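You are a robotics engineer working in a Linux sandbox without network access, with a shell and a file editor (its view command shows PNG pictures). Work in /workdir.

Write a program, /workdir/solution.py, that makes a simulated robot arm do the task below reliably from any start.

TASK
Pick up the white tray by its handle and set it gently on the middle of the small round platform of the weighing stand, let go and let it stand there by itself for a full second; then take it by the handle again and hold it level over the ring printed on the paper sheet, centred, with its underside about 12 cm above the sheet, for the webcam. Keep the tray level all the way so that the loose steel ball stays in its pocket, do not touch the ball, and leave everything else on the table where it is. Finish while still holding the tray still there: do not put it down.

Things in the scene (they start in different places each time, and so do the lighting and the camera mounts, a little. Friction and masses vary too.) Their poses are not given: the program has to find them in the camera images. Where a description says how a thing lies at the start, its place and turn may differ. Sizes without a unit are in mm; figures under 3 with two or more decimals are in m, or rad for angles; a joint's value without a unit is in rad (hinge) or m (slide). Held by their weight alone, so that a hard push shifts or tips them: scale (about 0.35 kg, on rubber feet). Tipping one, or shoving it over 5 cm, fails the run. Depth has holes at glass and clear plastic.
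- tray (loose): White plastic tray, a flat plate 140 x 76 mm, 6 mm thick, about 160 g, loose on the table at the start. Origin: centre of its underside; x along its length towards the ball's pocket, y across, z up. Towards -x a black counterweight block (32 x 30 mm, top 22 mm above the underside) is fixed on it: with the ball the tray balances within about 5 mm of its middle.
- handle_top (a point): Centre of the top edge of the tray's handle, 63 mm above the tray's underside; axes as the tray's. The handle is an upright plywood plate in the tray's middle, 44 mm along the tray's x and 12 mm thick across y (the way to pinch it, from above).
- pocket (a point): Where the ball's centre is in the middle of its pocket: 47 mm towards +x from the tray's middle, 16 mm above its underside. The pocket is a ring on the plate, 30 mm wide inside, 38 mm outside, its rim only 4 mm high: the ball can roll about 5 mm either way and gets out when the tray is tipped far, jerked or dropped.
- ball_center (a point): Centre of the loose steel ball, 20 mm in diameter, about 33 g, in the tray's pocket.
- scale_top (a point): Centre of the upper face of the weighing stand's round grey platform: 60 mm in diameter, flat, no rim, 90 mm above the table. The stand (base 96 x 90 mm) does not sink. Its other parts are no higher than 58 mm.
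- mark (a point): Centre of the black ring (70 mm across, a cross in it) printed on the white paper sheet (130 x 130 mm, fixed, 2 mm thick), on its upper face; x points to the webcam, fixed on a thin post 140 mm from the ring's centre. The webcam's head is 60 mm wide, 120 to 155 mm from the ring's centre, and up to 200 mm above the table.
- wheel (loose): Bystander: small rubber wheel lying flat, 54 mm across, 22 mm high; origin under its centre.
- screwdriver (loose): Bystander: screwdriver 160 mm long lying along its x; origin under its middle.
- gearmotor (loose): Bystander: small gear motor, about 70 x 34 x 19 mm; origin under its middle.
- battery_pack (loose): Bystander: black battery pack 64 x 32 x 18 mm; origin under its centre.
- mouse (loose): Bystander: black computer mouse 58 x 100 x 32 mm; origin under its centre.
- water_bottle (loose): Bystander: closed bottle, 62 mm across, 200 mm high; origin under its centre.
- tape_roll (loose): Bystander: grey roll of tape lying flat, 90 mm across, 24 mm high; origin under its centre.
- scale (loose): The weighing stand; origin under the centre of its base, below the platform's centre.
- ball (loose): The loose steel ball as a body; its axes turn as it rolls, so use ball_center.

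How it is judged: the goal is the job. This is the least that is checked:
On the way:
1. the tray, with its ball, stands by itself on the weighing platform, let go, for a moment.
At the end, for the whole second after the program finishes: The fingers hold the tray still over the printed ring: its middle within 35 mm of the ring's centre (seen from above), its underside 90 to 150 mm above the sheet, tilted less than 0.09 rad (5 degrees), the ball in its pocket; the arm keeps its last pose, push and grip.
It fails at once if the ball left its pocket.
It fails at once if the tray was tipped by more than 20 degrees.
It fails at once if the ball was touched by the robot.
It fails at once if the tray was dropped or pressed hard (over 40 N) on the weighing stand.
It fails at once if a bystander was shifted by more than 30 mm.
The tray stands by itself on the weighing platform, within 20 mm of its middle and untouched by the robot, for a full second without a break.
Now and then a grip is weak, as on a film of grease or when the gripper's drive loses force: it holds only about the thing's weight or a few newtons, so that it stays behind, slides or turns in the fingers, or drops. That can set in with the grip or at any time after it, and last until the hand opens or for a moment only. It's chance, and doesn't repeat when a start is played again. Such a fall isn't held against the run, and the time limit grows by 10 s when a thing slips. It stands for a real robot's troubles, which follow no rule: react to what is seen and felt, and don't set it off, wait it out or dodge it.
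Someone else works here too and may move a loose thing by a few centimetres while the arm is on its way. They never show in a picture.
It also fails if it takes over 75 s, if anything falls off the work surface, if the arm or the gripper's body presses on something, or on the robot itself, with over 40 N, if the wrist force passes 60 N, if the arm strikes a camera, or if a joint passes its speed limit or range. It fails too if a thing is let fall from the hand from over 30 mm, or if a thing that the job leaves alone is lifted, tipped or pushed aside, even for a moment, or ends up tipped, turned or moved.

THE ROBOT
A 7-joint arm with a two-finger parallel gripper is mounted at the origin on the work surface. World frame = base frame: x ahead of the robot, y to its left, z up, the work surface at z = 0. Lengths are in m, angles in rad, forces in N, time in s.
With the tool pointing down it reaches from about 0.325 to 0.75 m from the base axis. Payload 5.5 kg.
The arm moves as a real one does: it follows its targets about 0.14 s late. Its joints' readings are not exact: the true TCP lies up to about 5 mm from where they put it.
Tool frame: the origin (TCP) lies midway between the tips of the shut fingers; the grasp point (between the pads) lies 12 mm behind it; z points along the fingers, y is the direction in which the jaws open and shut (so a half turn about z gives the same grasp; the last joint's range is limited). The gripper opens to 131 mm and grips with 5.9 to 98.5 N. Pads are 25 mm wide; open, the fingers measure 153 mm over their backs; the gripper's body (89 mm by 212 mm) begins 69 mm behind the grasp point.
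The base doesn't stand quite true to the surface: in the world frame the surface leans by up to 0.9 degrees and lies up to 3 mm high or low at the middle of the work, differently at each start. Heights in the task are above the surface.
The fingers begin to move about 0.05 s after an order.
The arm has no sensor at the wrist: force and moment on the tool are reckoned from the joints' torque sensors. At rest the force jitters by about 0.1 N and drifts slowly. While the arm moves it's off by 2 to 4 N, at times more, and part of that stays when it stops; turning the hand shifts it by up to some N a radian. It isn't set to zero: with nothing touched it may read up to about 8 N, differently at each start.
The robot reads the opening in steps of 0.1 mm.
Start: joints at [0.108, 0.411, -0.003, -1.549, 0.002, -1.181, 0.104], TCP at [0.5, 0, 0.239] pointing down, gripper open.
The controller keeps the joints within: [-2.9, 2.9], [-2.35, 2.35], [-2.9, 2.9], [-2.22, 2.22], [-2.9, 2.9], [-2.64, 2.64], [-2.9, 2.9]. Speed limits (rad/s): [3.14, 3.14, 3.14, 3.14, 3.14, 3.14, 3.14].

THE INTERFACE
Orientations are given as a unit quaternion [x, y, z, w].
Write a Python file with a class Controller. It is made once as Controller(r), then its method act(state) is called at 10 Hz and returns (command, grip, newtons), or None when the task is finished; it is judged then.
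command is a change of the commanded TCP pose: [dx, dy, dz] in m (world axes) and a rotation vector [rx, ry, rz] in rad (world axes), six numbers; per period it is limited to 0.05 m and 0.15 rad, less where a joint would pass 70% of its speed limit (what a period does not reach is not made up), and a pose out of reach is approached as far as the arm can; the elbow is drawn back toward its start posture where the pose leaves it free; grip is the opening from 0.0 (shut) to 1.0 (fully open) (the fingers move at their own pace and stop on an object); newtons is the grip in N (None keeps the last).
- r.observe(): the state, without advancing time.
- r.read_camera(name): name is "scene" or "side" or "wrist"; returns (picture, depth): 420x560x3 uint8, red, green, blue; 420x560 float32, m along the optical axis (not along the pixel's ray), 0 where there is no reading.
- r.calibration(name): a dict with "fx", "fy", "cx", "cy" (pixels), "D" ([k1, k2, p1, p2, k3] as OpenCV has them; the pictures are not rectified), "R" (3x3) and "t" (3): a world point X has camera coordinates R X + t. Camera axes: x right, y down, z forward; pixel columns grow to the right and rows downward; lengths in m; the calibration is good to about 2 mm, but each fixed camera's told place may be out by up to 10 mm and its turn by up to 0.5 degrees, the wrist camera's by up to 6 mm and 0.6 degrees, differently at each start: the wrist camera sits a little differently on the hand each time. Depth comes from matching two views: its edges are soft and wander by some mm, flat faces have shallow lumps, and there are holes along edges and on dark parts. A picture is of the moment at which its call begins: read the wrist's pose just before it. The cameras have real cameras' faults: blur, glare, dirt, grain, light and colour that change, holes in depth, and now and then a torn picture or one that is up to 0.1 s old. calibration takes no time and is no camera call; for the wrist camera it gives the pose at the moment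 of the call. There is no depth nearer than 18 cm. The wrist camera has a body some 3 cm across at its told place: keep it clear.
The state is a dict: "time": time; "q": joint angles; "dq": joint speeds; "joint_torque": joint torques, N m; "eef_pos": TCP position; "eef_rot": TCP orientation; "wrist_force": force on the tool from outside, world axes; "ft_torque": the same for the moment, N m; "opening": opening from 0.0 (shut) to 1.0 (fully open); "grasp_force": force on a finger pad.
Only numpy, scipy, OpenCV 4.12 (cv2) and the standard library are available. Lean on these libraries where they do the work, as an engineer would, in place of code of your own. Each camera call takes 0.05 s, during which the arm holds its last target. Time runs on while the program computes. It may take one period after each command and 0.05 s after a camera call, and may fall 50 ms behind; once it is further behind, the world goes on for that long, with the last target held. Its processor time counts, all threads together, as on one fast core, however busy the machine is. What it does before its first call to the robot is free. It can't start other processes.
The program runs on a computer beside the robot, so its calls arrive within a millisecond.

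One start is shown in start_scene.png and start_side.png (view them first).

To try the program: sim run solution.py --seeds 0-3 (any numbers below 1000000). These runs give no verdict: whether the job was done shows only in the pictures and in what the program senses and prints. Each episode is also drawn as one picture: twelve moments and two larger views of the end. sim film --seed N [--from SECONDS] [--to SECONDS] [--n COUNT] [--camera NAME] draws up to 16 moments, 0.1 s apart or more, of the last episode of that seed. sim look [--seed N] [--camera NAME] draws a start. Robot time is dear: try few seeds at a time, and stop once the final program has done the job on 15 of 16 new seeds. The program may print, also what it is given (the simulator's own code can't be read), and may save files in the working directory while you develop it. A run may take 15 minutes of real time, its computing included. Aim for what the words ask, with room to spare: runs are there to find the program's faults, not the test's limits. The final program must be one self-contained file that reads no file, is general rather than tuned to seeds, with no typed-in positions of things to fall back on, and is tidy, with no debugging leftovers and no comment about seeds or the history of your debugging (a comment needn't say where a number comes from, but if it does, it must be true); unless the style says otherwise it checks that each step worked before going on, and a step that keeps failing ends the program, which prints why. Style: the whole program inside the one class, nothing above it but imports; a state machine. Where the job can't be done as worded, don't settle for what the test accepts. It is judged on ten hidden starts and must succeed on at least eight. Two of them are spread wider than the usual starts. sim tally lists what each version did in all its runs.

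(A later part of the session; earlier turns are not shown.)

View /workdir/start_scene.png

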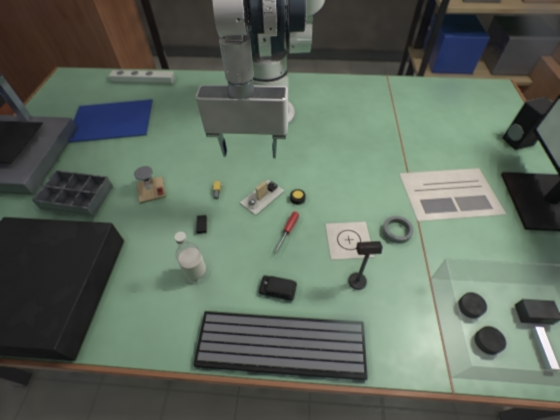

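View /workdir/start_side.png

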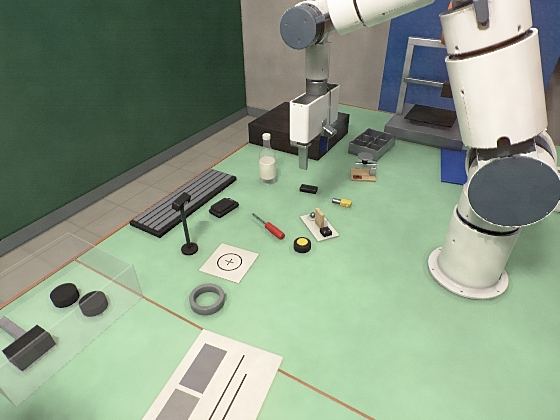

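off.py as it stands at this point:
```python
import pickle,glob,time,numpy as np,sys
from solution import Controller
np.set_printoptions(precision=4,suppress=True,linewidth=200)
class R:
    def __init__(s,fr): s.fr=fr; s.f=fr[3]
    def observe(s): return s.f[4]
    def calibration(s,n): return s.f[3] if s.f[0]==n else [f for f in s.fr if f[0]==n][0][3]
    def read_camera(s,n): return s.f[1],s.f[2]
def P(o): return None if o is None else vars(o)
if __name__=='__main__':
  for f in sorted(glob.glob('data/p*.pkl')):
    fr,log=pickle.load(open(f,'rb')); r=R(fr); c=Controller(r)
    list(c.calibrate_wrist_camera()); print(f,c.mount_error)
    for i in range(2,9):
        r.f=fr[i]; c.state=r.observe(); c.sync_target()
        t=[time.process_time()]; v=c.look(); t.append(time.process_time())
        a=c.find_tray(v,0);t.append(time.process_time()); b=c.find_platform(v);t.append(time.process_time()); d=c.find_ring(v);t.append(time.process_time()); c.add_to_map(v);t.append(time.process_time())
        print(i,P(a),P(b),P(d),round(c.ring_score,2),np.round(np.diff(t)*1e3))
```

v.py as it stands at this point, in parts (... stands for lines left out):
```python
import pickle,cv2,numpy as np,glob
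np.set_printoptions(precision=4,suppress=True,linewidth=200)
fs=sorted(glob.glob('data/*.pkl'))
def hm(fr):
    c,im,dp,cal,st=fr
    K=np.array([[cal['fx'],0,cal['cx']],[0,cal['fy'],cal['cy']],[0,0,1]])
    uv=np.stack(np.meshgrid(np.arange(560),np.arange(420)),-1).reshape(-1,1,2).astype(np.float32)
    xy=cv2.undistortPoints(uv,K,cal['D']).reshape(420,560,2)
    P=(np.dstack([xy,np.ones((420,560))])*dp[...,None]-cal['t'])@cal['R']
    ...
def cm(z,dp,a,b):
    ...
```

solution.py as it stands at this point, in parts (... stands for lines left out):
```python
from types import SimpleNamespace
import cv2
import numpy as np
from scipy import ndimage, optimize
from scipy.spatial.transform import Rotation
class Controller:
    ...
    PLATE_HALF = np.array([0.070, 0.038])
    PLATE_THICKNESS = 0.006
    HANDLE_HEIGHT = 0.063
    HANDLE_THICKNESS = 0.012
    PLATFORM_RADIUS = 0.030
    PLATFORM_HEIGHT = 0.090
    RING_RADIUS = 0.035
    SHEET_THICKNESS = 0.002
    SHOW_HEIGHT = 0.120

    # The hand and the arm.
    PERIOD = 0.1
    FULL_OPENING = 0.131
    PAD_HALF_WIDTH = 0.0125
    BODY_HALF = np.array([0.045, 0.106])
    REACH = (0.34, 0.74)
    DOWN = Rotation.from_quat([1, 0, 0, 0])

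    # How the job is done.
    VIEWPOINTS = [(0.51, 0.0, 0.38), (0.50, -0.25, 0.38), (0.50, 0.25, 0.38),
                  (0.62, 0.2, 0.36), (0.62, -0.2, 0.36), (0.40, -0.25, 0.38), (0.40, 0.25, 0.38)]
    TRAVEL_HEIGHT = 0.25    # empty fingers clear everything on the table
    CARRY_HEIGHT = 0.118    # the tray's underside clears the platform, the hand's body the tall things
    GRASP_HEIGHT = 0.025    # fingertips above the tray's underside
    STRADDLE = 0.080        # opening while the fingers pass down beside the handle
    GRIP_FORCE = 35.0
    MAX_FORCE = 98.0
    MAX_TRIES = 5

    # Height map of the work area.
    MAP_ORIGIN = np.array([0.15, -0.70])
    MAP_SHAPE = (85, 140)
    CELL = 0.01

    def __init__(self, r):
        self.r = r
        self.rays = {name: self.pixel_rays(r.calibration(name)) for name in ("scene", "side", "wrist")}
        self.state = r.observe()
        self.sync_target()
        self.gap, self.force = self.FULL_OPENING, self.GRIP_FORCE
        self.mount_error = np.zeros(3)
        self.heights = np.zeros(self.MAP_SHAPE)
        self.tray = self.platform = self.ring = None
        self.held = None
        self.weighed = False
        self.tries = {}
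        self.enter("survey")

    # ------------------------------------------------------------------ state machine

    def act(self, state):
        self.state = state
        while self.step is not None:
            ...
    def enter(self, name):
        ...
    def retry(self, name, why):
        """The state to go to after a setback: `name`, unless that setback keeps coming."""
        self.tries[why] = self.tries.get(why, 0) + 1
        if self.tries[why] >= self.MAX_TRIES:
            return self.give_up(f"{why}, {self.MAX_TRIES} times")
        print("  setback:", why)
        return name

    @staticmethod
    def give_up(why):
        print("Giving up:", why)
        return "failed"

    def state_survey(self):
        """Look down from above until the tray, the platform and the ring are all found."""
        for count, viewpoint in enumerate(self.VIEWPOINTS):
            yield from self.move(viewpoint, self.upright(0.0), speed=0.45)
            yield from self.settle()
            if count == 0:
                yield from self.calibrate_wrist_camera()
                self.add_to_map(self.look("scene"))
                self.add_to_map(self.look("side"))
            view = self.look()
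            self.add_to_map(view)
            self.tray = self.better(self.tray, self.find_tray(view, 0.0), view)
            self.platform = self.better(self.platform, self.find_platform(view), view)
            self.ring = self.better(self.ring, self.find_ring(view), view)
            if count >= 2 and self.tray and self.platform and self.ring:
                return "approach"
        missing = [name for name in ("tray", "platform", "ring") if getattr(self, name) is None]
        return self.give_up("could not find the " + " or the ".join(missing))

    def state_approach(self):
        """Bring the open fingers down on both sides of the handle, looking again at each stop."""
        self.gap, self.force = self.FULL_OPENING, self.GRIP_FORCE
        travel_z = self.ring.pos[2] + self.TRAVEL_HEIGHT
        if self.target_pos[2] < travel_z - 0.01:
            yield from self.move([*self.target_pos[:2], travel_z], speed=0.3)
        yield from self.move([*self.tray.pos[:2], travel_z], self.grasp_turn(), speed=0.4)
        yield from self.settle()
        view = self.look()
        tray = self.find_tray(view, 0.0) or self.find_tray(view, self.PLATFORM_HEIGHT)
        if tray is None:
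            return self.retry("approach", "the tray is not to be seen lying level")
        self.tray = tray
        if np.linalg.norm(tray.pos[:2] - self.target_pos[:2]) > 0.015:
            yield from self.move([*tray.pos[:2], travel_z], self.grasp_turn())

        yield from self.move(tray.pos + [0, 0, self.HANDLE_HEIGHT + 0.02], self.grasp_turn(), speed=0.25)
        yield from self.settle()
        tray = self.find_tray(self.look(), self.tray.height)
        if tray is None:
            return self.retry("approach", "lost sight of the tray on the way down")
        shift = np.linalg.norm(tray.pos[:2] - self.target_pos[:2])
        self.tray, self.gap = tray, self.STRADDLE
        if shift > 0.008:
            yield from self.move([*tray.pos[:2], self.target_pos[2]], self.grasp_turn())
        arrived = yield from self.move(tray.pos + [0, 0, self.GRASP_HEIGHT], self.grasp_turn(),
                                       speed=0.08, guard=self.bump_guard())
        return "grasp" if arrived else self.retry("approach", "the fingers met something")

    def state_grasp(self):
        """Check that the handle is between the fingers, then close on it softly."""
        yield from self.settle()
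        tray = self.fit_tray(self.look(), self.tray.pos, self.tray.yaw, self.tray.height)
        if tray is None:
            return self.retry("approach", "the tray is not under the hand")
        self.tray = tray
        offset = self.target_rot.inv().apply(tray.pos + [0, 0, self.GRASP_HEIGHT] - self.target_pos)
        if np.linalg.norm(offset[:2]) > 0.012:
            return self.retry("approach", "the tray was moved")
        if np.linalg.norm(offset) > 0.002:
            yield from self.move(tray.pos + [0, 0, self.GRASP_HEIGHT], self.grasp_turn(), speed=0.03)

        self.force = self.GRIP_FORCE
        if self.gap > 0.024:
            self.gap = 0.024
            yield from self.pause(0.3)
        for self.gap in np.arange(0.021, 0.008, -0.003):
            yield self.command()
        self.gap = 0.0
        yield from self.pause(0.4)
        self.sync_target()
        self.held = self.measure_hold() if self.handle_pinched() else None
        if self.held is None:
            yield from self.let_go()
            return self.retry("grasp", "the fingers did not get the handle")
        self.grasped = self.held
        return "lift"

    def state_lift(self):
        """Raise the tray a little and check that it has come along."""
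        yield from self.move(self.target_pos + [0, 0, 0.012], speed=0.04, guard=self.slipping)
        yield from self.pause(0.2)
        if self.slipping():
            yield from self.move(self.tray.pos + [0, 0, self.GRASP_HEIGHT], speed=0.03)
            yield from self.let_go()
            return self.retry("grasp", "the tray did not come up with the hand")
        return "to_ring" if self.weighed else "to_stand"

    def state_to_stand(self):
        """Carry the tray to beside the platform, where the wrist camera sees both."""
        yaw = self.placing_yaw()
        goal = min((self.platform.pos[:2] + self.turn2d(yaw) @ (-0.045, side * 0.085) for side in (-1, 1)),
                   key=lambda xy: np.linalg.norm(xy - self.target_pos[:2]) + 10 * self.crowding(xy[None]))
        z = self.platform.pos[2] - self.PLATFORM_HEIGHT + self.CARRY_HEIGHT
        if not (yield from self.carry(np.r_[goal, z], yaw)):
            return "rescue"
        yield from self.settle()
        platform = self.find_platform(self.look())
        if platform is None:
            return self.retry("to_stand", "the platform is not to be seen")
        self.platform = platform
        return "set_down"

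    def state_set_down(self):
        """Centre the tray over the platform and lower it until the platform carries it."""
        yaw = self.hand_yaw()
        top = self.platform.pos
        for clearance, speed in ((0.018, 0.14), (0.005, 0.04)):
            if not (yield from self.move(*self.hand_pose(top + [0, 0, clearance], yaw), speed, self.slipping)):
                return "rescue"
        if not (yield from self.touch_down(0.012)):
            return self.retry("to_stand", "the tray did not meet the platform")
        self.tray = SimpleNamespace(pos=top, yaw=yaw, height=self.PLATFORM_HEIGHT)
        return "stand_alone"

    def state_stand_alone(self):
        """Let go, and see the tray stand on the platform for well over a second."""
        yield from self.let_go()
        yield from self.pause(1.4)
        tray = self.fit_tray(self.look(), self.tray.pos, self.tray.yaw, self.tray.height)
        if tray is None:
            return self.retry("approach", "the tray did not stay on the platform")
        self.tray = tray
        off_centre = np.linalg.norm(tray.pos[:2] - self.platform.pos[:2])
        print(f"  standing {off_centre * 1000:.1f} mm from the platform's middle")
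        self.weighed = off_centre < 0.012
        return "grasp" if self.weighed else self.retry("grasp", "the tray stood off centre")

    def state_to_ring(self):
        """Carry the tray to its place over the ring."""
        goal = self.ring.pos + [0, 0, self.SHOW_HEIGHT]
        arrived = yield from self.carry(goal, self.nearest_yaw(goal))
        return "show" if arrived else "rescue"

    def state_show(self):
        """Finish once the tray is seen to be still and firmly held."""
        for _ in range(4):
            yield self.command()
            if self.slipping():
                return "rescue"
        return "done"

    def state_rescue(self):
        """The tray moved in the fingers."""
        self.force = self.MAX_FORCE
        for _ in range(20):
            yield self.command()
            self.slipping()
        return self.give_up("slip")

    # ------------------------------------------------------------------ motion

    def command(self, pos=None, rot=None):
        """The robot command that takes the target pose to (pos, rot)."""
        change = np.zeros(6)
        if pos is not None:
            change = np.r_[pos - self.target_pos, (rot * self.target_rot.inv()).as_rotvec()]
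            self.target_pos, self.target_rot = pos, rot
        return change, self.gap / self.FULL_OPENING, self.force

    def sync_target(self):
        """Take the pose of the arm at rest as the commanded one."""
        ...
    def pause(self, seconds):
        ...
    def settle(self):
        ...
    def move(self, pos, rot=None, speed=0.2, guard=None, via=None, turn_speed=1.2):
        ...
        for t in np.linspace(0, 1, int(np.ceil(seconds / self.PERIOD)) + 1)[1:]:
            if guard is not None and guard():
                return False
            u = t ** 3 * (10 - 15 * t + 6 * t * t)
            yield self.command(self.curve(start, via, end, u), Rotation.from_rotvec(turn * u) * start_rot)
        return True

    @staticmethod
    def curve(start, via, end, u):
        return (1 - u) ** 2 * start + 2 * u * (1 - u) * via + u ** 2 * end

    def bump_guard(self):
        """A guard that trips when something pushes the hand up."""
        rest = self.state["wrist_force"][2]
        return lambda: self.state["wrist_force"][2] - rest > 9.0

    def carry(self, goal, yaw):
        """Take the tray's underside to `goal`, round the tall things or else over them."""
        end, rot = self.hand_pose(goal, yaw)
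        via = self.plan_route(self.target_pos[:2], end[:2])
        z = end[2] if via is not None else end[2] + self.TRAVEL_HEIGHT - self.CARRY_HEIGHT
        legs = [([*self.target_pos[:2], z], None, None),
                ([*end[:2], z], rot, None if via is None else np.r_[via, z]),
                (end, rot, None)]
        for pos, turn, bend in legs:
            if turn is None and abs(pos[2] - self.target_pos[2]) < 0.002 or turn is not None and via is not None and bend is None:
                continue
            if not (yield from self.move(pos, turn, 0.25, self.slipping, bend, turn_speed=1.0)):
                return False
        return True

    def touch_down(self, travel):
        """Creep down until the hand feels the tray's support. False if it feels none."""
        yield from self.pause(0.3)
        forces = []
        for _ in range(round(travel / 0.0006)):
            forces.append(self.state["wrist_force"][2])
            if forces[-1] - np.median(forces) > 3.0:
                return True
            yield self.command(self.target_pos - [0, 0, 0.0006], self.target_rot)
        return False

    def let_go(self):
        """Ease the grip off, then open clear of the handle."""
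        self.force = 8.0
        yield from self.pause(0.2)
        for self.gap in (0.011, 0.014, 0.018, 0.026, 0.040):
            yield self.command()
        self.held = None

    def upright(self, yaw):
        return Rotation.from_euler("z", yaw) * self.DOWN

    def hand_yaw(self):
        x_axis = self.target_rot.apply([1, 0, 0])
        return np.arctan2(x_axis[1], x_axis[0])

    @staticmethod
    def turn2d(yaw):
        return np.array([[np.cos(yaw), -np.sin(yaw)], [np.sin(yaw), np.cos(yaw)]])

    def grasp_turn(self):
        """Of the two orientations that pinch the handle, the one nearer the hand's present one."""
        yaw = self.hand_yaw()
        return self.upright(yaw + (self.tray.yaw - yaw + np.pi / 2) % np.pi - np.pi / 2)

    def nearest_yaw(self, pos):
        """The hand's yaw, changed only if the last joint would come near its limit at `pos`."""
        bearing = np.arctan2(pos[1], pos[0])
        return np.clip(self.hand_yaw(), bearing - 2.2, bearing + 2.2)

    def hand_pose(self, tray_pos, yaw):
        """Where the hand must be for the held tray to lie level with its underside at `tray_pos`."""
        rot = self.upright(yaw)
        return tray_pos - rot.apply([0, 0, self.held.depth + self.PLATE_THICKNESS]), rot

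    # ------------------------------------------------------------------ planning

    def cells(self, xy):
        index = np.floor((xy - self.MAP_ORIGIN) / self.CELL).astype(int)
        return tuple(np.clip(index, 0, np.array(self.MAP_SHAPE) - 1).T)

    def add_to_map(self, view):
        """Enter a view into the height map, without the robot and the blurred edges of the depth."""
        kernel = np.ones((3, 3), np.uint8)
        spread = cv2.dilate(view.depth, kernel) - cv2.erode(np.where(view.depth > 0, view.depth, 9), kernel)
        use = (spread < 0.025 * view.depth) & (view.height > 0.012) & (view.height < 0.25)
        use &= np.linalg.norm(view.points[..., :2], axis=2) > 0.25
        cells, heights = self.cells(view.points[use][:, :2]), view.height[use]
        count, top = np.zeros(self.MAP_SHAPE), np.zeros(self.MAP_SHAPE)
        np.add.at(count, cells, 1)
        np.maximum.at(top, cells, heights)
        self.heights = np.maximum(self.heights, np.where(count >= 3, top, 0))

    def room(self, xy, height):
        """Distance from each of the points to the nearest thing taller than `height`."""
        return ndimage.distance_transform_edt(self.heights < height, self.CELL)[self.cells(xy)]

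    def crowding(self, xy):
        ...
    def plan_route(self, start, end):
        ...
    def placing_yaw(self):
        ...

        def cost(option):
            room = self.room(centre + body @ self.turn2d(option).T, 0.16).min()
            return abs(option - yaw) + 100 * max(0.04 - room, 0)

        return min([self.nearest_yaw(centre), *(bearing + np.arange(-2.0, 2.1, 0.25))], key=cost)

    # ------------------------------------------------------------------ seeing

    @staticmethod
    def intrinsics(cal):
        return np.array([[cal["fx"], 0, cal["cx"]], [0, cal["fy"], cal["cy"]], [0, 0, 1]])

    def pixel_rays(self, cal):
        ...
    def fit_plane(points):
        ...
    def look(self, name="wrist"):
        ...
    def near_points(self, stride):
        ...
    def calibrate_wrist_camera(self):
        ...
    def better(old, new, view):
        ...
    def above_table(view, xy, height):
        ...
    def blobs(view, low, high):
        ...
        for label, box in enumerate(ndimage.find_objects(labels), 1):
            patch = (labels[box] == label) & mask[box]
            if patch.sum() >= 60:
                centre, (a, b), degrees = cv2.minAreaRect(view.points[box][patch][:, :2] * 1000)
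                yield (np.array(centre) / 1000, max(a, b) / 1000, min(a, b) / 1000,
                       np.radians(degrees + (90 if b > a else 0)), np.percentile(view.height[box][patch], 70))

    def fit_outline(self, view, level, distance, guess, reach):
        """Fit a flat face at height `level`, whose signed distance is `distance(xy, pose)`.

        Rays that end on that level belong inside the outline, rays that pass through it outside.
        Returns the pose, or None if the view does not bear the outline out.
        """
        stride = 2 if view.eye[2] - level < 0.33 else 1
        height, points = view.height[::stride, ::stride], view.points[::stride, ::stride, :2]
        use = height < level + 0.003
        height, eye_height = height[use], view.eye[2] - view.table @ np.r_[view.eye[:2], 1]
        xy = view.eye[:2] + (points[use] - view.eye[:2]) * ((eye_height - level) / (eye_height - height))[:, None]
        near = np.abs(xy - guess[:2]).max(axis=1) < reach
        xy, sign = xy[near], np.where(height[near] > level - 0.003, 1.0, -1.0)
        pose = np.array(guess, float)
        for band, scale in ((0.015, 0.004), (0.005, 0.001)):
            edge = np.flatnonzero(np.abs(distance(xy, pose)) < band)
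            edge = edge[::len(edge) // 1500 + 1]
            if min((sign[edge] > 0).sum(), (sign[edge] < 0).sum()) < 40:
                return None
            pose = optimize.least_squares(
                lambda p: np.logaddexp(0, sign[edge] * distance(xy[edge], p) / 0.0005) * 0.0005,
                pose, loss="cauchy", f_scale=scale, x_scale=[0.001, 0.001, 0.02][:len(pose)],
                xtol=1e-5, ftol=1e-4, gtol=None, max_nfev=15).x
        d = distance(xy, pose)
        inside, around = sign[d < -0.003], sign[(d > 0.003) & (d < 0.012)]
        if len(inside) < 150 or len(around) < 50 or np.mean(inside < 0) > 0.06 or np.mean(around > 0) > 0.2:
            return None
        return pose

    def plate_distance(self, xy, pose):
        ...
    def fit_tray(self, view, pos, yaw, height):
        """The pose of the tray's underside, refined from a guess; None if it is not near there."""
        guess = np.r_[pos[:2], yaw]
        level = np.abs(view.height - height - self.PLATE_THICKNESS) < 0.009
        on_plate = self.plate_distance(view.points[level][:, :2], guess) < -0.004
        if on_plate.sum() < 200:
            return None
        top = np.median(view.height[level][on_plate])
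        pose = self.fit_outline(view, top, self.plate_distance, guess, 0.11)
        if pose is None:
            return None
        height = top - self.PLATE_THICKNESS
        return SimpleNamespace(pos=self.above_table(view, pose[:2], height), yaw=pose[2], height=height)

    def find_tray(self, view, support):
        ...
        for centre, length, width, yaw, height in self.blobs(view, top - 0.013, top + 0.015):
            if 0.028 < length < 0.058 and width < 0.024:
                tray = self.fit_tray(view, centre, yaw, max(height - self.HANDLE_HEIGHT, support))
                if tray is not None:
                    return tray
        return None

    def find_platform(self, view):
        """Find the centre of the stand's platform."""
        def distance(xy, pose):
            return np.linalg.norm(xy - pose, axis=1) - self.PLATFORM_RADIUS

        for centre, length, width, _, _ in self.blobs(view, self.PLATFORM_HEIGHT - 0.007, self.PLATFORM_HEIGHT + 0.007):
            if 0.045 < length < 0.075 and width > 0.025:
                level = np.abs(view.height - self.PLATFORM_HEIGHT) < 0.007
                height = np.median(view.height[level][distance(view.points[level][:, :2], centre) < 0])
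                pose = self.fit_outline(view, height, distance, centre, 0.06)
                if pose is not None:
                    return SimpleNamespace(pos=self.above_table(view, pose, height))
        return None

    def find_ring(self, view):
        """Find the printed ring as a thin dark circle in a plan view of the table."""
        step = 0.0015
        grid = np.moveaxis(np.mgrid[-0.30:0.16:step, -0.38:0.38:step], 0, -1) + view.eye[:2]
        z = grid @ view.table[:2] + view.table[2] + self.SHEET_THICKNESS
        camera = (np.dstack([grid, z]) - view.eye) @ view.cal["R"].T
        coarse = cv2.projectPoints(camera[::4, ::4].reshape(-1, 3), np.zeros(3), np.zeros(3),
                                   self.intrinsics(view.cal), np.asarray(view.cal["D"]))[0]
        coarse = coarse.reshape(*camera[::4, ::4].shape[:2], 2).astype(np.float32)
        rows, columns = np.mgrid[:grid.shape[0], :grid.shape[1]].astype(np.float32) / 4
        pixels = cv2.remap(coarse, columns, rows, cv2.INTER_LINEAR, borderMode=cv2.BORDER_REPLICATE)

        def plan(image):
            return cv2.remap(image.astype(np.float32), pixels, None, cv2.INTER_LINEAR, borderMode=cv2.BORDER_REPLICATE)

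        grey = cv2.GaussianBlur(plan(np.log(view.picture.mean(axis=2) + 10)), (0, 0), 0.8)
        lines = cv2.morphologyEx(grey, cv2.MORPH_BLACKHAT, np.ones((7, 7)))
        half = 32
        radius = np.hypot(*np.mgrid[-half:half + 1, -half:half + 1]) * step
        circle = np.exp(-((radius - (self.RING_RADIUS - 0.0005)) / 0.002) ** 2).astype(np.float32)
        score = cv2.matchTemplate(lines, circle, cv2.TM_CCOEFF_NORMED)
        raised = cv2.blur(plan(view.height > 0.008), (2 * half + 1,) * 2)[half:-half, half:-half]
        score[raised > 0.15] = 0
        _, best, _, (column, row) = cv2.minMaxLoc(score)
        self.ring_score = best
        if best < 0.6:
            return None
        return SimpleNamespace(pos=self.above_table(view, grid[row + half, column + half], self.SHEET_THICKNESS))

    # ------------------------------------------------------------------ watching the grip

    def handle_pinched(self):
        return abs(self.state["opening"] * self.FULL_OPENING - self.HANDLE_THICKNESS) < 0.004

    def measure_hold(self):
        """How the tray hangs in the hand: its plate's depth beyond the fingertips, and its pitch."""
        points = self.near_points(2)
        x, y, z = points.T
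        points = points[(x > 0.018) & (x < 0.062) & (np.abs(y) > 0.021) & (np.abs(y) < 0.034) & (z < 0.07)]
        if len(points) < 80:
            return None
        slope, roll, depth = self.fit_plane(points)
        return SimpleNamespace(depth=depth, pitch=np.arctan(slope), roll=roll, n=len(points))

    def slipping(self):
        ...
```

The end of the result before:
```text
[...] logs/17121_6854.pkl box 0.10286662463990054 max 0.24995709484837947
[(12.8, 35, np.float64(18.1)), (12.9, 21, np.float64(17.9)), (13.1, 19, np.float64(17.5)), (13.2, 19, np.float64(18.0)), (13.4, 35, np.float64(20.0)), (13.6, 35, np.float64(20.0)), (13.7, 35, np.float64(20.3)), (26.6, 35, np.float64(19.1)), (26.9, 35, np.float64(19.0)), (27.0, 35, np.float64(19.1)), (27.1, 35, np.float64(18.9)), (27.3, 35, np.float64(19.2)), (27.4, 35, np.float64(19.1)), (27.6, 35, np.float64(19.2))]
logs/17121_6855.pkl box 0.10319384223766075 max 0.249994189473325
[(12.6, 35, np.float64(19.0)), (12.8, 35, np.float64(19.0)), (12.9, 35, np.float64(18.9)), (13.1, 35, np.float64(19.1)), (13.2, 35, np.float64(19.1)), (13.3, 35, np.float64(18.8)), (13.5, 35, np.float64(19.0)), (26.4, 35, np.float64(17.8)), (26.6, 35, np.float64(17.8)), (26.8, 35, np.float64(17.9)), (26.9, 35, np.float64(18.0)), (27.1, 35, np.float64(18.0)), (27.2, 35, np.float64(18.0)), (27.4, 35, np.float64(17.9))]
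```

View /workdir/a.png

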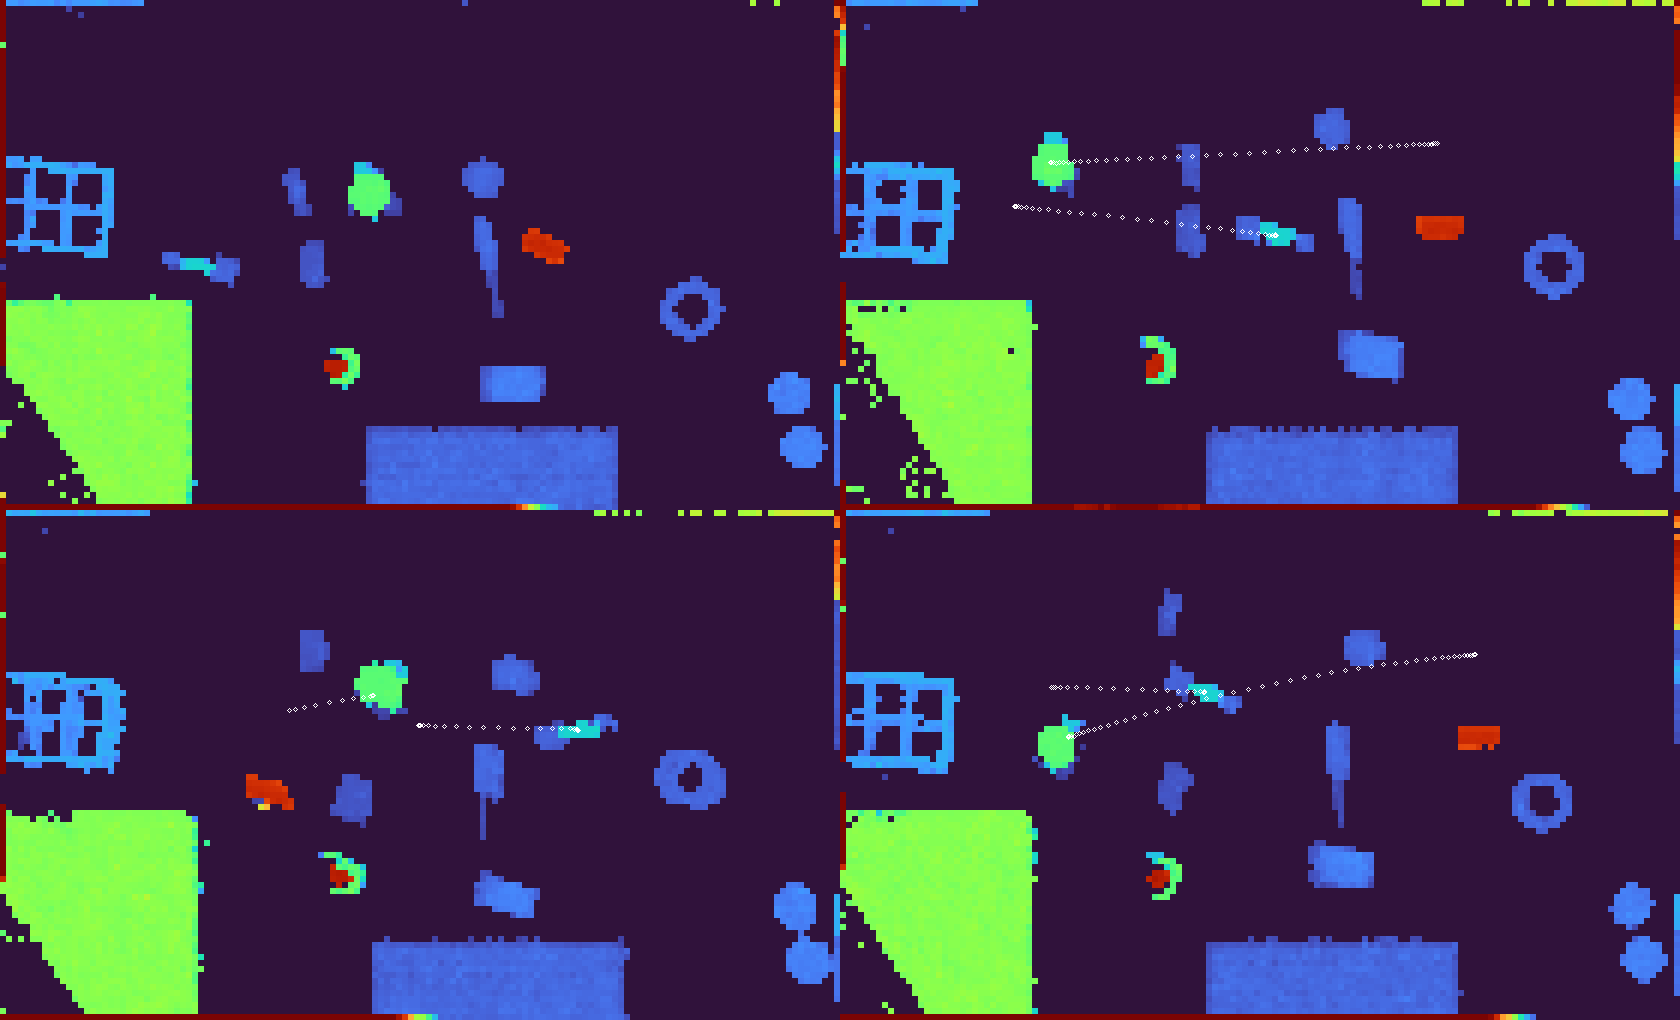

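```bash
cd /workdir; python3 - <<'E'
s=open('solution.py').read()
def between(a,b,new):
    global s
    i=s.index(a); j=s.index(b,i) if b else len(s); s=s[:i]+new+s[j:]
def rep(a,b):
    global s
    assert s.count(a)==1,a
    s=s.replace(a,b)

between("    # The hand and the arm.","    # Height map",'''    # The hand and the arm.
    PERIOD = 0.1
    FULL_OPENING = 0.131
    PAD_HALF_WIDTH = 0.0125
    BODY_HALF = np.array([0.045, 0.106])
    BODY_ABOVE_TIPS = 0.081
    REACH = (0.34, 0.74)
    DOWN = Rotation.from_quat([1, 0, 0, 0])

    # How the job is done.
    VIEWPOINTS = [(0.51, 0.0, 0.38), (0.50, -0.25, 0.38), (0.50, 0.25, 0.38), (0.62, 0.2, 0.36),
                  (0.62, -0.2, 0.36), (0.38, -0.28, 0.38), (0.40, 0.0, 0.38), (0.38, 0.28, 0.38)]
    TRAVEL_HEIGHT = 0.25           # clear of everything on the table
    CARRY_HEIGHT = 0.122           # the tray clears the platform, the hand's body the tall things
    TALL = 0.112                   # anything higher is in a carried tray's way
    GRASP_HEIGHTS = (0.025, 0.045)  # range of the fingertips above the tray's underside
    STRADDLE = 0.064               # opening while the fingers pass down beside the handle
    LIGHT_FORCE, GRIP_FORCE, MAX_FORCE = 8.0, 35.0, 98.0
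    MAX_TRIES = 4

''')
between("        self.state = r.observe()","    # ----",'''        self.state = r.observe()
        self.sync_target()
        self.last_shift = np.zeros(3)
        self.gap, self.force = self.FULL_OPENING, self.GRIP_FORCE
        self.mount_error = np.zeros(3)
        self.heights = np.zeros(self.MAP_SHAPE)
        self.seen = np.zeros(self.MAP_SHAPE, bool)
        self.tray = self.platform = self.ring = None
        self.support = None     # where the tray is being set down
        self.held = None        # how the tray hangs in the hand now ...
        self.gripped = None     # ... and how it hung when it was gripped
        self.weighed = False
        self.tries = {}
        self.enter("survey")

''')
between("    def state_survey","    # ------------------------------------------------------------------ motion",'''    def state_survey(self):
        """Look down from above until the tray, the platform and the ring are all found."""
        self.tray = None
        for count, viewpoint in enumerate(self.VIEWPOINTS):
            yield from self.move(viewpoint, self.upright(0.0), speed=0.45)
            yield from self.settle()
            if not self.seen.any():
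                yield from self.calibrate_wrist_camera()
                for name in ("scene", "side"):
                    self.add_to_map(self.look(name), self.TALL)
            view = self.look()
            self.add_to_map(view, 0.006)
            self.seen[self.cells(view.points[view.depth > 0.25][:, :2])] = True
            self.tray = self.better(self.tray, self.find_tray(view))
            self.platform = self.better(self.platform, self.find_platform(view))
            self.ring = self.better(self.ring, self.find_ring(view))
            if count >= 2 and self.tray and self.platform and self.ring:
                return "approach"
        missing = [name for name in ("tray", "platform", "ring") if getattr(self, name) is None]
        return self.give_up("could not find the " + " or the ".join(missing))

    def state_approach(self):
        """Bring the open fingers down on both sides of the handle, looking again at each stop."""
        travel_z = self.ring.pos[2] + self.TRAVEL_HEIGHT
        if self.target_pos[2] < travel_z - 0.01:
            yield from self.move([*self.target_pos[:2], travel_z], speed=0.3)
        self.gap, self.force = self.FULL_OPENING, self.GRIP_FORCE
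        yield from self.move([*self.tray.pos[:2], travel_z], self.grasp_turn(), speed=0.4)
        yield from self.settle()
        tray = yield from self.look_for(self.find_tray)
        if tray is None:
            return self.retry("survey", "the tray is not to be seen standing level")
        yield from self.line_up(tray, 0.015)

        yield from self.move(tray.pos + [0, 0, self.HANDLE_HEIGHT + 0.02], self.grasp_turn(), speed=0.25)
        yield from self.settle()
        tray = yield from self.look_for(lambda view: self.find_tray(view) or self.refit_tray(view))
        if tray is None:
            return self.retry("approach", "lost sight of the tray on the way down")
        self.gap = self.STRADDLE
        yield from self.line_up(tray, 0.008)
        if not (yield from self.move(self.grasp_point(), self.grasp_turn(), 0.08, self.bump_guard())):
            return self.retry("approach", "the hand met something on the way down")
        return "grasp"

    def state_grasp(self):
        """Check that the handle is between the fingers, then close on it softly."""
        yield from self.settle()
        tray = yield from self.look_for(self.refit_tray)
        if tray is None or np.linalg.norm(tray.pos[:2] - self.target_pos[:2]) > 0.012:
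            return self.retry("approach", "the handle is not between the fingers")
        self.tray = tray
        askew = (self.grasp_turn() * self.target_rot.inv()).magnitude()
        if np.linalg.norm(self.grasp_point() - self.target_pos) > 0.002 or askew > 0.03:
            if not (yield from self.move(self.grasp_point(), self.grasp_turn(), 0.04, self.bump_guard())):
                return self.retry("approach", "the hand met something on the way down")

        self.gap, self.force = 0.024, self.GRIP_FORCE
        yield from self.pause(0.2)
        for self.gap in (0.021, 0.018, 0.015, 0.012, 0.009, 0.0, 0.0):
            yield self.command()
        self.held = self.gripped = (yield from self.look_for_hold()) if self.handle_pinched() else None
        if self.held is None:
            yield from self.let_go()
            return self.retry("grasp", "the fingers did not get the handle")
        self.clear_from_map(tray)
        return "lift"

    def state_lift(self):
        """Raise the tray a little and check that it has come along."""
        self.support = self.tray
        yield from self.move(self.target_pos + [0, 0, 0.012], speed=0.04, guard=self.slipping)
        yield from self.pause(0.2)
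        if self.slipping() or self.grip_weak():
            return self.retry("set_down", "the tray did not come up firmly held")
        return "to_ring" if self.weighed else "to_stand"

    def state_to_stand(self):
        """Carry the tray to beside the platform, where the wrist camera can find it afresh."""
        yaw = self.placing_yaw()
        z = self.platform.pos[2] - self.platform.height + self.CARRY_HEIGHT
        spots = sorted((self.platform.pos[:2] + self.turn2d(yaw) @ (-0.045, side) for side in (-0.095, 0.095)),
                       key=lambda xy: np.linalg.norm(xy - self.target_pos[:2]) + 10 * self.crowding(xy[None])[0])
        for spot in spots:
            if not (yield from self.carry(np.r_[spot, z], yaw)):
                return "rescue"
            yield from self.settle()
            platform = yield from self.look_for(self.find_platform)
            if platform is not None:
                self.platform = self.support = platform
                return "set_down"
        return self.retry("to_stand", "the platform is not to be seen")

    def state_set_down(self):
        """Take the tray to just above its support, then lower it until the support carries it."""
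        yaw, support = self.hand_yaw(), self.support
        if not ((yield from self.hover_over(support)) and (yield from self.touch_down(support))):
            if not self.handle_pinched():
                return "dropped"
            self.force, self.gripped = self.GRIP_FORCE, self.held
            return self.retry("to_ring" if self.weighed else "to_stand", "the tray met no support")
        self.tray = SimpleNamespace(pos=support.pos, yaw=yaw, height=support.height)
        yield from self.let_go()
        on_platform = support.height > self.PLATFORM_HEIGHT / 2
        return "stand_alone" if on_platform and not self.weighed else "grasp"

    def state_stand_alone(self):
        """See the tray stand on the middle of the platform, untouched, for well over a second."""
        yield from self.pause(1.3)
        tray = yield from self.look_for(self.refit_tray)
        if tray is None:
            return self.retry("approach", "the tray did not stay where it was put")
        self.tray = tray
        off_centre = np.linalg.norm(tray.pos[:2] - self.platform.pos[:2])
        print(f"  it stands {off_centre * 1000:.1f} mm from the platform's middle")
        self.weighed = off_centre < 0.010
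        return "grasp" if self.weighed else self.retry("grasp", "the tray stood off centre")

    def state_to_ring(self):
        """Carry the tray to its place over the ring."""
        goal = self.ring.pos + [0, 0, self.SHOW_HEIGHT]
        arrived = yield from self.carry(goal, self.nearest_yaw(goal))
        return "show" if arrived else "rescue"

    def state_show(self):
        """Finish once the tray is seen to be in place, still and firmly held."""
        for _ in range(3):
            yield self.command()
            if self.slipping():
                return "rescue"
        if self.grip_weak():
            return "rescue"
        miss = self.underside(self.state["eef_pos"]) - self.ring.pos - [0, 0, self.SHOW_HEIGHT]
        if np.linalg.norm(miss) > 0.008:
            self.sync_target()
            return self.retry("to_ring", "the arm did not reach the place over the ring")
        return "done"

    def state_rescue(self):
        """The grip is failing: put the tray on the nearest safe place, to take it afresh."""
        yield from ()
        if not self.handle_pinched():
            return "dropped"
        self.support = self.landing_place()
        if self.support is None:
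            return self.give_up("the tray is slipping and there is no room to put it down")
        return self.retry("set_down", "the tray slipped in the fingers")

    def state_dropped(self):
        """The tray has left the fingers: go and look for it below."""
        self.tray = SimpleNamespace(pos=np.array(self.state["eef_pos"]), yaw=self.hand_yaw())
        self.sync_target()
        yield self.command()
        return self.retry("approach", "the tray fell out of the fingers")

''')
rep('''            self.target_pos, self.target_rot = pos, rot
        return''','''            self.target_pos, self.target_rot = pos, rot
        self.last_shift = change[:3]
        return''')
between("    def bump_guard","    def upright",'''    def bump_guard(self):
        """A guard that trips when something pushes the hand up."""
        rest = self.state["wrist_force"][2]
        return lambda: self.state["wrist_force"][2] - rest > 9.0

    def line_up(self, tray, tolerance):
        """Take on a new sighting of the tray, and move over it before going any lower."""
        self.tray = tray
        if np.linalg.norm(tray.pos[:2] - self.target_pos[:2]) > tolerance:
            yield from self.move([*tray.pos[:2], self.target_pos[2]], self.grasp_turn())

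    def carry(self, goal, yaw):
        """Take the tray's underside to `goal`, round the tall things or else over them.

        False if the tray slipped on the way.
        """
        end = goal + self.target_pos - self.underside(self.target_pos)
        via = self.plan_route(self.target_pos[:2], end[:2])
        z = end[2]
        if via is None:
            via, z = (self.target_pos[:2] + end[:2]) / 2, z + self.TRAVEL_HEIGHT - self.CARRY_HEIGHT
        return ((yield from self.change_height(z))
                and (yield from self.move([*end[:2], z], self.upright(yaw), 0.32, self.slipping, np.r_[via, z]))
                and (yield from self.change_height(end[2])))

    def change_height(self, z):
        if abs(z - self.target_pos[2]) < 0.002:
            return True
        return (yield from self.move([*self.target_pos[:2], z], None, 0.22, self.slipping))

    def hover_over(self, support):
        """Steer the tray to just above `support`, however it shifts in the fingers meanwhile."""
        floor = self.floor_map()
        for _ in range(60):
            self.watch_grip()
            if not self.handle_pinched():
                return False
            here = self.underside(self.target_pos)
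            goal = support.pos + [0, 0, 0.003 + self.PLATE_HALF[0] * abs(np.sin(self.held.pitch))]
            if np.linalg.norm((goal - here)[:2]) > 0.005:
                in_the_way = floor[self.cells(np.linspace(here[:2], goal[:2], 20))].max()
                goal[2] += np.clip(in_the_way - support.height, 0, self.TALL - support.height) + 0.012
            elif np.linalg.norm(goal - here) < 0.001:
                return True
            wanted = self.limit(0.38 * (goal - here), 0.028)
            shift = self.last_shift + self.limit(wanted - self.last_shift, 0.010)
            yield self.command(self.target_pos + shift, self.target_rot)
        return False

    @staticmethod
    def limit(vector, length):
        return vector * min(1.0, length / max(np.linalg.norm(vector), 1e-9))

    def touch_down(self, support):
        """Creep down until the support is felt or seen to take the tray. False if it is neither.

        The grip is light, so that the tray can settle flat and cannot be pressed hard.
        """
        self.force = self.LIGHT_FORCE
        yield from self.pause(0.2)
        pushes, deepest = [], self.held.depth
        while self.handle_pinched():
            self.held = self.measure_hold() or self.held
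            deepest = max(deepest, self.held.depth)
            pushes.append(self.state["wrist_force"][2])
            push = pushes[-1] - np.median(pushes[:6])
            gap = self.underside(self.state["eef_pos"])[2] - support.pos[2]
            if push > 8.0 or gap < 0.002 and (push > 2.5 or deepest - self.held.depth > 0.0015):
                return True
            if gap < -0.008 or len(pushes) > 40:
                break
            yield self.command(self.target_pos - [0, 0, 0.0006 + 0.15 * max(gap - 0.004, 0)], self.target_rot)
        return False

    def let_go(self):
        """Stop pressing, and open softly until the fingers are well clear of the handle."""
        yield self.command(self.target_pos + [0, 0, 0.0008], self.target_rot)
        self.force = self.LIGHT_FORCE
        for self.gap in (0.011, 0.014, 0.018, 0.026, 0.044):
            yield self.command()

''')
between("    def hand_pose","    # -----",'''    def underside(self, hand_pos):
        """Where the middle of the held tray's underside is with the hand at `hand_pos`."""
        return hand_pos - [0, 0, self.held.depth + self.PLATE_THICKNESS]

    def grasp_point(self):
        """As low on the handle as the things under the hand's body allow."""
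        body = self.footprint(self.tray.pos, self.tray.yaw, self.BODY_HALF + 0.012)
        under = self.heights[self.cells(body)]
        needed = under[under < self.TALL + 0.01].max(initial=0) + 0.012 - self.BODY_ABOVE_TIPS - self.tray.height
        return self.tray.pos + [0, 0, np.clip(needed, *self.GRASP_HEIGHTS)]

''')
between("    def add_to_map","    # ------------------------------------------------------------------ seeing",'''    def footprint(self, centre, yaw, half):
        """Points covering a rectangle, closer together than the map's cells."""
        return centre[:2] + np.mgrid[-1:1:41j, -1:1:41j].reshape(2, -1).T * half @ self.turn2d(yaw).T

    def add_to_map(self, view, lowest):
        """Enter what stands higher than `lowest`, leaving out the robot and the depth's soft edges."""
        kernel = np.ones((3, 3), np.uint8)
        spread = cv2.dilate(view.depth, kernel) - cv2.erode(np.where(view.depth > 0, view.depth, 9), kernel)
        use = (spread < 0.025 * view.depth) & (view.height > lowest) & (view.height < self.TRAVEL_HEIGHT)
        use &= np.linalg.norm(view.points[..., :2], axis=2) > 0.25
        cells, heights = self.cells(view.points[use][:, :2]), view.height[use]
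        count, top = np.zeros(self.MAP_SHAPE), np.zeros(self.MAP_SHAPE)
        np.add.at(count, cells, 1)
        np.maximum.at(top, cells, heights)
        self.heights = np.maximum(self.heights, np.where(count >= 3, top, 0))

    def clear_from_map(self, tray):
        """The place a tray is taken from is free."""
        if tray.height < self.PLATFORM_HEIGHT / 2:
            cells = self.cells(self.footprint(tray.pos, tray.yaw, self.PLATE_HALF + 0.004))
            self.heights[cells], self.seen[cells] = 0, True

    def swept(self, heights, half):
        """For each cell, the highest thing under a rectangle centred there, turned as the hand is."""
        offsets = np.moveaxis(np.mgrid[-15:16, -15:16], 0, -1) * self.CELL
        kernel = (np.abs(offsets @ self.turn2d(self.hand_yaw())) <= half).all(axis=2)
        return cv2.dilate(heights, kernel.astype(np.uint8))

    def cell_centres(self):
        return self.MAP_ORIGIN + (np.moveaxis(np.indices(self.MAP_SHAPE), 0, -1) + 0.5) * self.CELL

    def floor_map(self):
        """For each cell, the height below which the held tray or the hand may strike something."""
        stand = np.linalg.norm(self.cell_centres() - self.platform.pos[:2], axis=2) < 0.07
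        heights = np.maximum(self.heights, stand * self.PLATFORM_HEIGHT)
        body_height = self.BODY_ABOVE_TIPS + self.GRASP_HEIGHTS[0] - 0.012
        return np.maximum(self.swept(heights, self.PLATE_HALF + 0.015),
                          self.swept(heights, self.BODY_HALF + 0.02) - body_height)

    def landing_place(self):
        """The nearest place that can take the tray as it is turned now, or None."""
        here = self.target_pos[:2] + self.last_shift[:2]
        if self.weighed and np.linalg.norm(here - self.platform.pos[:2]) < 0.05:
            return self.platform
        floor, centres = self.floor_map(), self.cell_centres()
        unseen = self.swept(1.0 - cv2.medianBlur(self.seen.astype(np.uint8), 5), self.PLATE_HALF)
        radius = np.linalg.norm(centres, axis=2)
        free = centres[(floor <= 0) & (unseen == 0) & (radius > self.REACH[0]) & (radius < self.REACH[1])]
        for xy in free[np.argsort(np.linalg.norm(free - here, axis=1))]:
            if floor[self.cells(np.linspace(here, xy, 20))].max() < self.CARRY_HEIGHT:
                return SimpleNamespace(pos=np.r_[xy, self.table_z(xy)], height=0.0)
        return None

    def table_z(self, xy):
        """The table's z at `xy`, going by the sightings made nearest to it."""
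        things = [self.tray, self.platform, self.ring]
        weights = [1 / (np.linalg.norm(thing.pos[:2] - xy) ** 2 + 1e-4) for thing in things]
        return np.average([thing.pos[2] - thing.height for thing in things], weights=weights)

    def room(self, xy):
        """Distance from each of the points to the nearest tall thing."""
        return ndimage.distance_transform_edt(self.heights < self.TALL, self.CELL)[self.cells(xy)]

    def crowding(self, xy):
        """By how much a tray carried at each of the points lacks room, or the arm lacks reach."""
        radius = np.linalg.norm(xy, axis=-1)
        lack = np.linalg.norm(self.PLATE_HALF) + 0.045 - self.room(xy)
        return np.max([lack, self.REACH[0] - radius, radius - self.REACH[1], 0 * radius], axis=0)

    def plan_route(self, start, end):
        """Control point of the least bent route with room for the tray, or None.

        Near its ends a route may be as crowded as the ends themselves are.
        """
        across = self.turn2d(np.pi / 2) @ (end - start) / max(np.linalg.norm(end - start), 1e-6)
        ends = np.array([start, end])
        at_ends = self.crowding(ends)
        for bend in sorted(np.arange(-0.44, 0.45, 0.04), key=abs):
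            via = (start + end) / 2 + bend * across
            route = self.curve(start, via, end, np.linspace(0, 1, 60)[:, None])
            allowed = (at_ends - 0.1 * np.linalg.norm(route[:, None] - ends, axis=2)).max(axis=1)
            if (self.crowding(route) <= np.maximum(allowed, 0) + 0.01).all():
                return via
        return None

    def placing_yaw(self):
        """The smallest turn of the hand that keeps its body off tall things at the stand."""
        centre = self.platform.pos
        yaw, bearing = self.hand_yaw(), np.arctan2(centre[1], centre[0])

        def cost(option):
            room = self.room(self.footprint(centre, option, self.BODY_HALF)).min()
            return abs(option - yaw) + 100 * max(0.06 - room, 0)

        return min([self.nearest_yaw(centre), *(bearing + np.arange(-2.0, 2.1, 0.25))], key=cost)

''')
between("    @staticmethod\n    def better","    def fit_outline",'''    def look_for(self, find):
        """Apply `find` to up to three wrist pictures, as any one of them may be faulty."""
        for _ in range(3):
            found = find(self.look())
            if found is not None:
                return found
            yield self.command()
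        return None

    @staticmethod
    def sighting(view, xy, height, yaw=None):
        """A thing's place, and how far aside of the camera it was seen."""
        return SimpleNamespace(pos=np.r_[xy, view.table @ np.r_[xy, 1] + height], height=height, yaw=yaw,
                               aside=np.linalg.norm(xy - view.eye[:2]))

    @staticmethod
    def better(old, new):
        """Of two sightings of a thing, the one made from more nearly above it."""
        return min(filter(None, (old, new)), key=lambda seen: seen.aside, default=None)

    @staticmethod
    def blobs(view, low, high):
        """Each patch between two heights, joined across holes: (centre, length, width, yaw, height)."""
        mask = ((view.height > low) & (view.height < high)).astype(np.uint8)
        mask &= cv2.medianBlur(mask, 3)
        labels, _ = ndimage.label(cv2.dilate(mask, np.ones((13, 13), np.uint8)))
        for label, box in enumerate(ndimage.find_objects(labels), 1):
            patch = (labels[box] == label) & (mask[box] > 0)
            if patch.sum() >= 50:
                centre, (a, b), degrees = cv2.minAreaRect(view.points[box][patch][:, :2] * 1000)
                yield (np.array(centre) / 1000, max(a, b) / 1000, min(a, b) / 1000,
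                       np.radians(degrees + (90 if b > a else 0)), np.percentile(view.height[box][patch], 70))

''')
between("        if pose is None:\n            return None\n        height = top","    def find_platform",'''        return None if pose is None else self.sighting(view, pose[:2], top - self.PLATE_THICKNESS, pose[2])

    def refit_tray(self, view):
        return self.fit_tray(view, self.tray.pos, self.tray.yaw, self.tray.height)

    def find_tray(self, view):
        """Find the tray, on the table or on the platform: a handle in the middle of a plate."""
        for support in (0.0, self.PLATFORM_HEIGHT):
            top = support + self.HANDLE_HEIGHT
            higher = view.points[view.height > top + 0.015][:, :2]
            for centre, length, width, yaw, _ in self.blobs(view, top - 0.013, top + 0.012):
                overtopped = (np.linalg.norm(higher - centre, axis=1) < 0.04).sum() > 40
                if 0.024 < length < 0.058 and width < 0.024 and not overtopped:
                    tray = self.fit_tray(view, centre, yaw, support)
                    if tray is not None and np.linalg.norm(tray.pos[:2] - centre) < 0.014:
                        return tray
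        return None

''')
rep("return SimpleNamespace(pos=self.above_table(view, pose, height))","return self.sighting(view, pose, height)")
rep("return SimpleNamespace(pos=self.above_table(view, grid[row + half, column + half], self.SHEET_THICKNESS))","return self.sighting(view, grid[row + half, column + half], self.SHEET_THICKNESS)")
rep("        self.ring_score = best\n","")
between("    def measure_hold",None,'''    def grip_weak(self):
        return self.state["grasp_force"] < 0.7 * self.GRIP_FORCE

    def measure_hold(self):
        """How the tray hangs in the hand: its plate's depth beyond the fingertips, and its pitch."""
        points = self.near_points(2)
        x, y, z = points.T
        points = points[(x > 0.018) & (x < 0.062) & (np.abs(y) > 0.021) & (np.abs(y) < 0.034) & (z < 0.08)]
        if len(points) < 150:
            return None
        slope, _, depth = self.fit_plane(points)
        return SimpleNamespace(depth=depth, pitch=np.arctan(slope))

    def look_for_hold(self):
        for _ in range(3):
            hold = self.measure_hold()
            if hold is not None:
                return hold
            yield self.command()
        return None

    def watch_grip(self):
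        """Measure the hold anew, and squeeze harder if it gives way. True if the tray has moved."""
        hold = self.measure_hold()
        self.held = hold or self.held
        moved = (hold is None or abs(hold.depth - self.gripped.depth) > 0.003
                 or abs(hold.pitch - self.gripped.pitch) > 0.04)
        if moved or self.grip_weak():
            self.force = self.MAX_FORCE
        return moved

    def slipping(self):
        """True if the tray is gone, or has moved in the fingers by two pictures in a row."""
        return not self.handle_pinched() or self.watch_grip() and self.watch_grip()
''')
open('solution.py','w').write(s)
E
cat > off2.py <<'E'
import pickle,glob,time,numpy as np,sys
from off import *
for f in sorted(glob.glob('logs/*.pkl'))+sorted(glob.glob('data/*.pkl')):
    d=pickle.load(open(f,'rb')); fr=d['F'] if isinstance(d,dict) else d[0]; r=R(fr); c=Controller(r); c.mount_error=d['mount'] if isinstance(d,dict) else np.zeros(3)
    print(f)
    for i,x in enumerate(fr):
        if x[0]!='wrist': continue
        r.f=x; c.state=r.observe(); c.sync_target()
        t=time.process_time(); v=c.look(); o=[c.find_tray(v),c.find_platform(v),c.find_ring(v)]
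        print(' ',i,x[5:],*[a and a.pos for a in o],round(time.process_time()-t,2))
E
OMP_NUM_THREADS=1 OPENBLAS_NUM_THREADS=1 python3 off2.py
```

```text
  2.9 s  survey
logs/17121_6851.pkl
  2 ('survey',) None [ 0.4723 -0.0843  0.0902] [0.431  0.2617 0.0065] 0.19
  3 ('survey',) [ 0.5916 -0.3706 -0.0028] [ 0.4704 -0.0844  0.0912] None 0.24
  4 ('survey',) None [ 0.4757 -0.0846  0.0893] [0.434  0.2605 0.0054] 0.16
  5 ('survey',) None [ 0.4751 -0.0847  0.0903] None 0.16
  6 ('approach',) None [ 0.4715 -0.0848  0.0902] None 0.16
  7 ('approach',) None [ 0.4716 -0.0848  0.0902] None 0.17
  8 ('approach',) None [ 0.4713 -0.0848  0.0903] None 0.19
  9 ('approach',) None [ 0.4714 -0.0848  0.0903] None 0.19
  10 ('approach',) None [ 0.4713 -0.0847  0.0902] None 0.16
  11 ('failed',) None [ 0.4715 -0.0847  0.0903] None 0.17
  2.9 s  survey
logs/17121_6852.pkl
  2 ('survey',) [ 0.5391  0.0269 -0.0022] [ 0.4237 -0.3487  0.0913] [0.3852 0.2951 0.0014] 0.24
  3 ('survey',) [ 0.5362  0.0273 -0.0026] [ 0.4205 -0.3481  0.0907] None 0.23
  4 ('survey',) [ 0.5424  0.0271 -0.0014] None [0.3896 0.2954 0.0018] 0.18
  5 ('approach',) [ 0.5402  0.0254 -0.0019] None None 0.18
  6 ('approach',) [ 0.541   0.0267 -0.0019] None None 0.17
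  7 ('grasp',) None None None 0.1
  8 ('to_stand',) None [ 0.4216 -0.3496  0.0906] None 0.14
  9 ('stand_alone',) None None None 0.1
  10 ('grasp',) None None None 0.11
  11 ('done',) None None None 0.11
  2.8 s  survey
logs/17121_6854.pkl
  2 ('survey',) [ 0.5143  0.2582 -0.0022] [ 0.4414 -0.0701  0.0871] [ 0.4874 -0.2237 -0.0009] 0.25
  3 ('survey',) None [ 0.4411 -0.0711  0.0852] [ 0.4854 -0.223  -0.0031] 0.17
  4 ('survey',) [0.516  0.2595 0.0002] [ 0.4418 -0.0696  0.0895] None 0.23
  5 ('approach',) [ 0.5153  0.2615 -0.    ] None None 0.17
  6 ('approach',) [ 0.516   0.2624 -0.0005] None None 0.17
  7 ('grasp',) None None None 0.1
  8 ('to_stand',) None [ 0.459  -0.0784  0.0865] None 0.16
  9 ('stand_alone',) None None None 0.1
  10 ('grasp',) None None None 0.1
  11 ('done',) None None None 0.1
  2.8 s  survey
logs/17121_6855.pkl
  2 ('survey',) [ 0.4524 -0.0925 -0.0056] [ 0.5436 -0.3392  0.0841] None 0.26
  3 ('survey',) [ 0.4508 -0.0927 -0.0054] [ 0.5417 -0.3384  0.0841] None 0.24
  4 ('survey',) [ 0.4551 -0.0913 -0.0056] None [ 0.3916  0.3595 -0.0027] 0.17
  5 ('approach',) [ 0.4516 -0.0935 -0.0062] None None 0.18
  6 ('approach',) [ 0.4533 -0.0929 -0.0061] None None 0.16
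  7 ('grasp',) None None None 0.11
  8 ('to_stand',) None [ 0.5287 -0.3186  0.0836] None 0.15
  9 ('stand_alone',) None None None 0.11
  10 ('grasp',) None None None 0.11
  11 ('done',) None None None 0.1
  2.2 s  survey
data/p2280_10149.pkl
  2 () None [ 0.6153 -0.0014  0.0888] None 0.14
  3 () [ 0.5289  0.3413 -0.0019] [ 0.615  -0.0009  0.0887] [ 0.4969 -0.3231  0.0042] 0.23
  4 () None [ 0.612  -0.0026  0.0881] [ 0.4935 -0.3226  0.0038] 0.16
  5 () [ 0.5325  0.3415 -0.0012] [ 0.618  -0.0025  0.0897] None 0.25
  6 () [ 0.5343  0.3416 -0.002 ] None None 0.19
  7 () None [ 0.6155 -0.0015  0.0891] None 0.18
  8 () None None [ 0.4947 -0.3214  0.0032] 0.1
  2.2 s  survey
data/p2281_10465.pkl
  2 () None None [ 0.562  -0.0022 -0.0012] 0.11
  3 () [ 0.5404 -0.3665 -0.0059] None [ 0.561  -0.0023 -0.0012] 0.24
  4 () [ 0.5396 -0.3665 -0.0069] None [ 0.5606 -0.0018 -0.0022] 0.23
  5 () None [0.5164 0.4075 0.0911] [ 0.5629 -0.0025  0.0003] 0.16
  6 () None [0.5166 0.4114 0.091 ] None 0.16
  7 () None None [ 0.5602 -0.0026 -0.0011] 0.1
  8 () [ 0.5405 -0.365  -0.0074] None None 0.24
  2.2 s  survey
data/p2284_11068.pkl
  2 () [ 0.404  -0.272   0.0088] [0.616  0.19   0.0962] [ 0.637  -0.0968  0.0073] 0.24
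  3 () [ 0.4027 -0.2735  0.0087] [0.6154 0.1901 0.0958] [ 0.636  -0.0967  0.0068] 0.25
  4 () [ 0.4004 -0.2728  0.0086] None [ 0.6342 -0.0963  0.0064] 0.16
  5 () None [0.6182 0.1911 0.0964] [ 0.6394 -0.0984  0.0078] 0.16
  6 () None [0.6206 0.1895 0.0967] None 0.17
  7 () [ 0.4028 -0.2707  0.0082] [0.6153 0.1911 0.0969] [ 0.6367 -0.0955  0.0075] 0.27
  8 () [ 0.4018 -0.2732  0.0081] None None 0.27
  2.2 s  survey
data/p2285_11454.pkl
  2 () None [0.5931 0.0403 0.0929] None 0.16
  3 () [ 0.4319 -0.3235  0.0011] [0.5923 0.0397 0.0929] None 0.24
  4 () [ 0.4286 -0.3236 -0.    ] [0.5889 0.0387 0.0914] None 0.23
  5 () None [0.5953 0.0392 0.0945] [0.4293 0.383  0.0082] 0.16
  6 () None [0.5963 0.0379 0.0958] [0.4313 0.3811 0.0069] 0.18
  7 () None [0.5938 0.0409 0.0932] None 0.18
  8 () [ 0.4297 -0.324  -0.0008] None None 0.26
```

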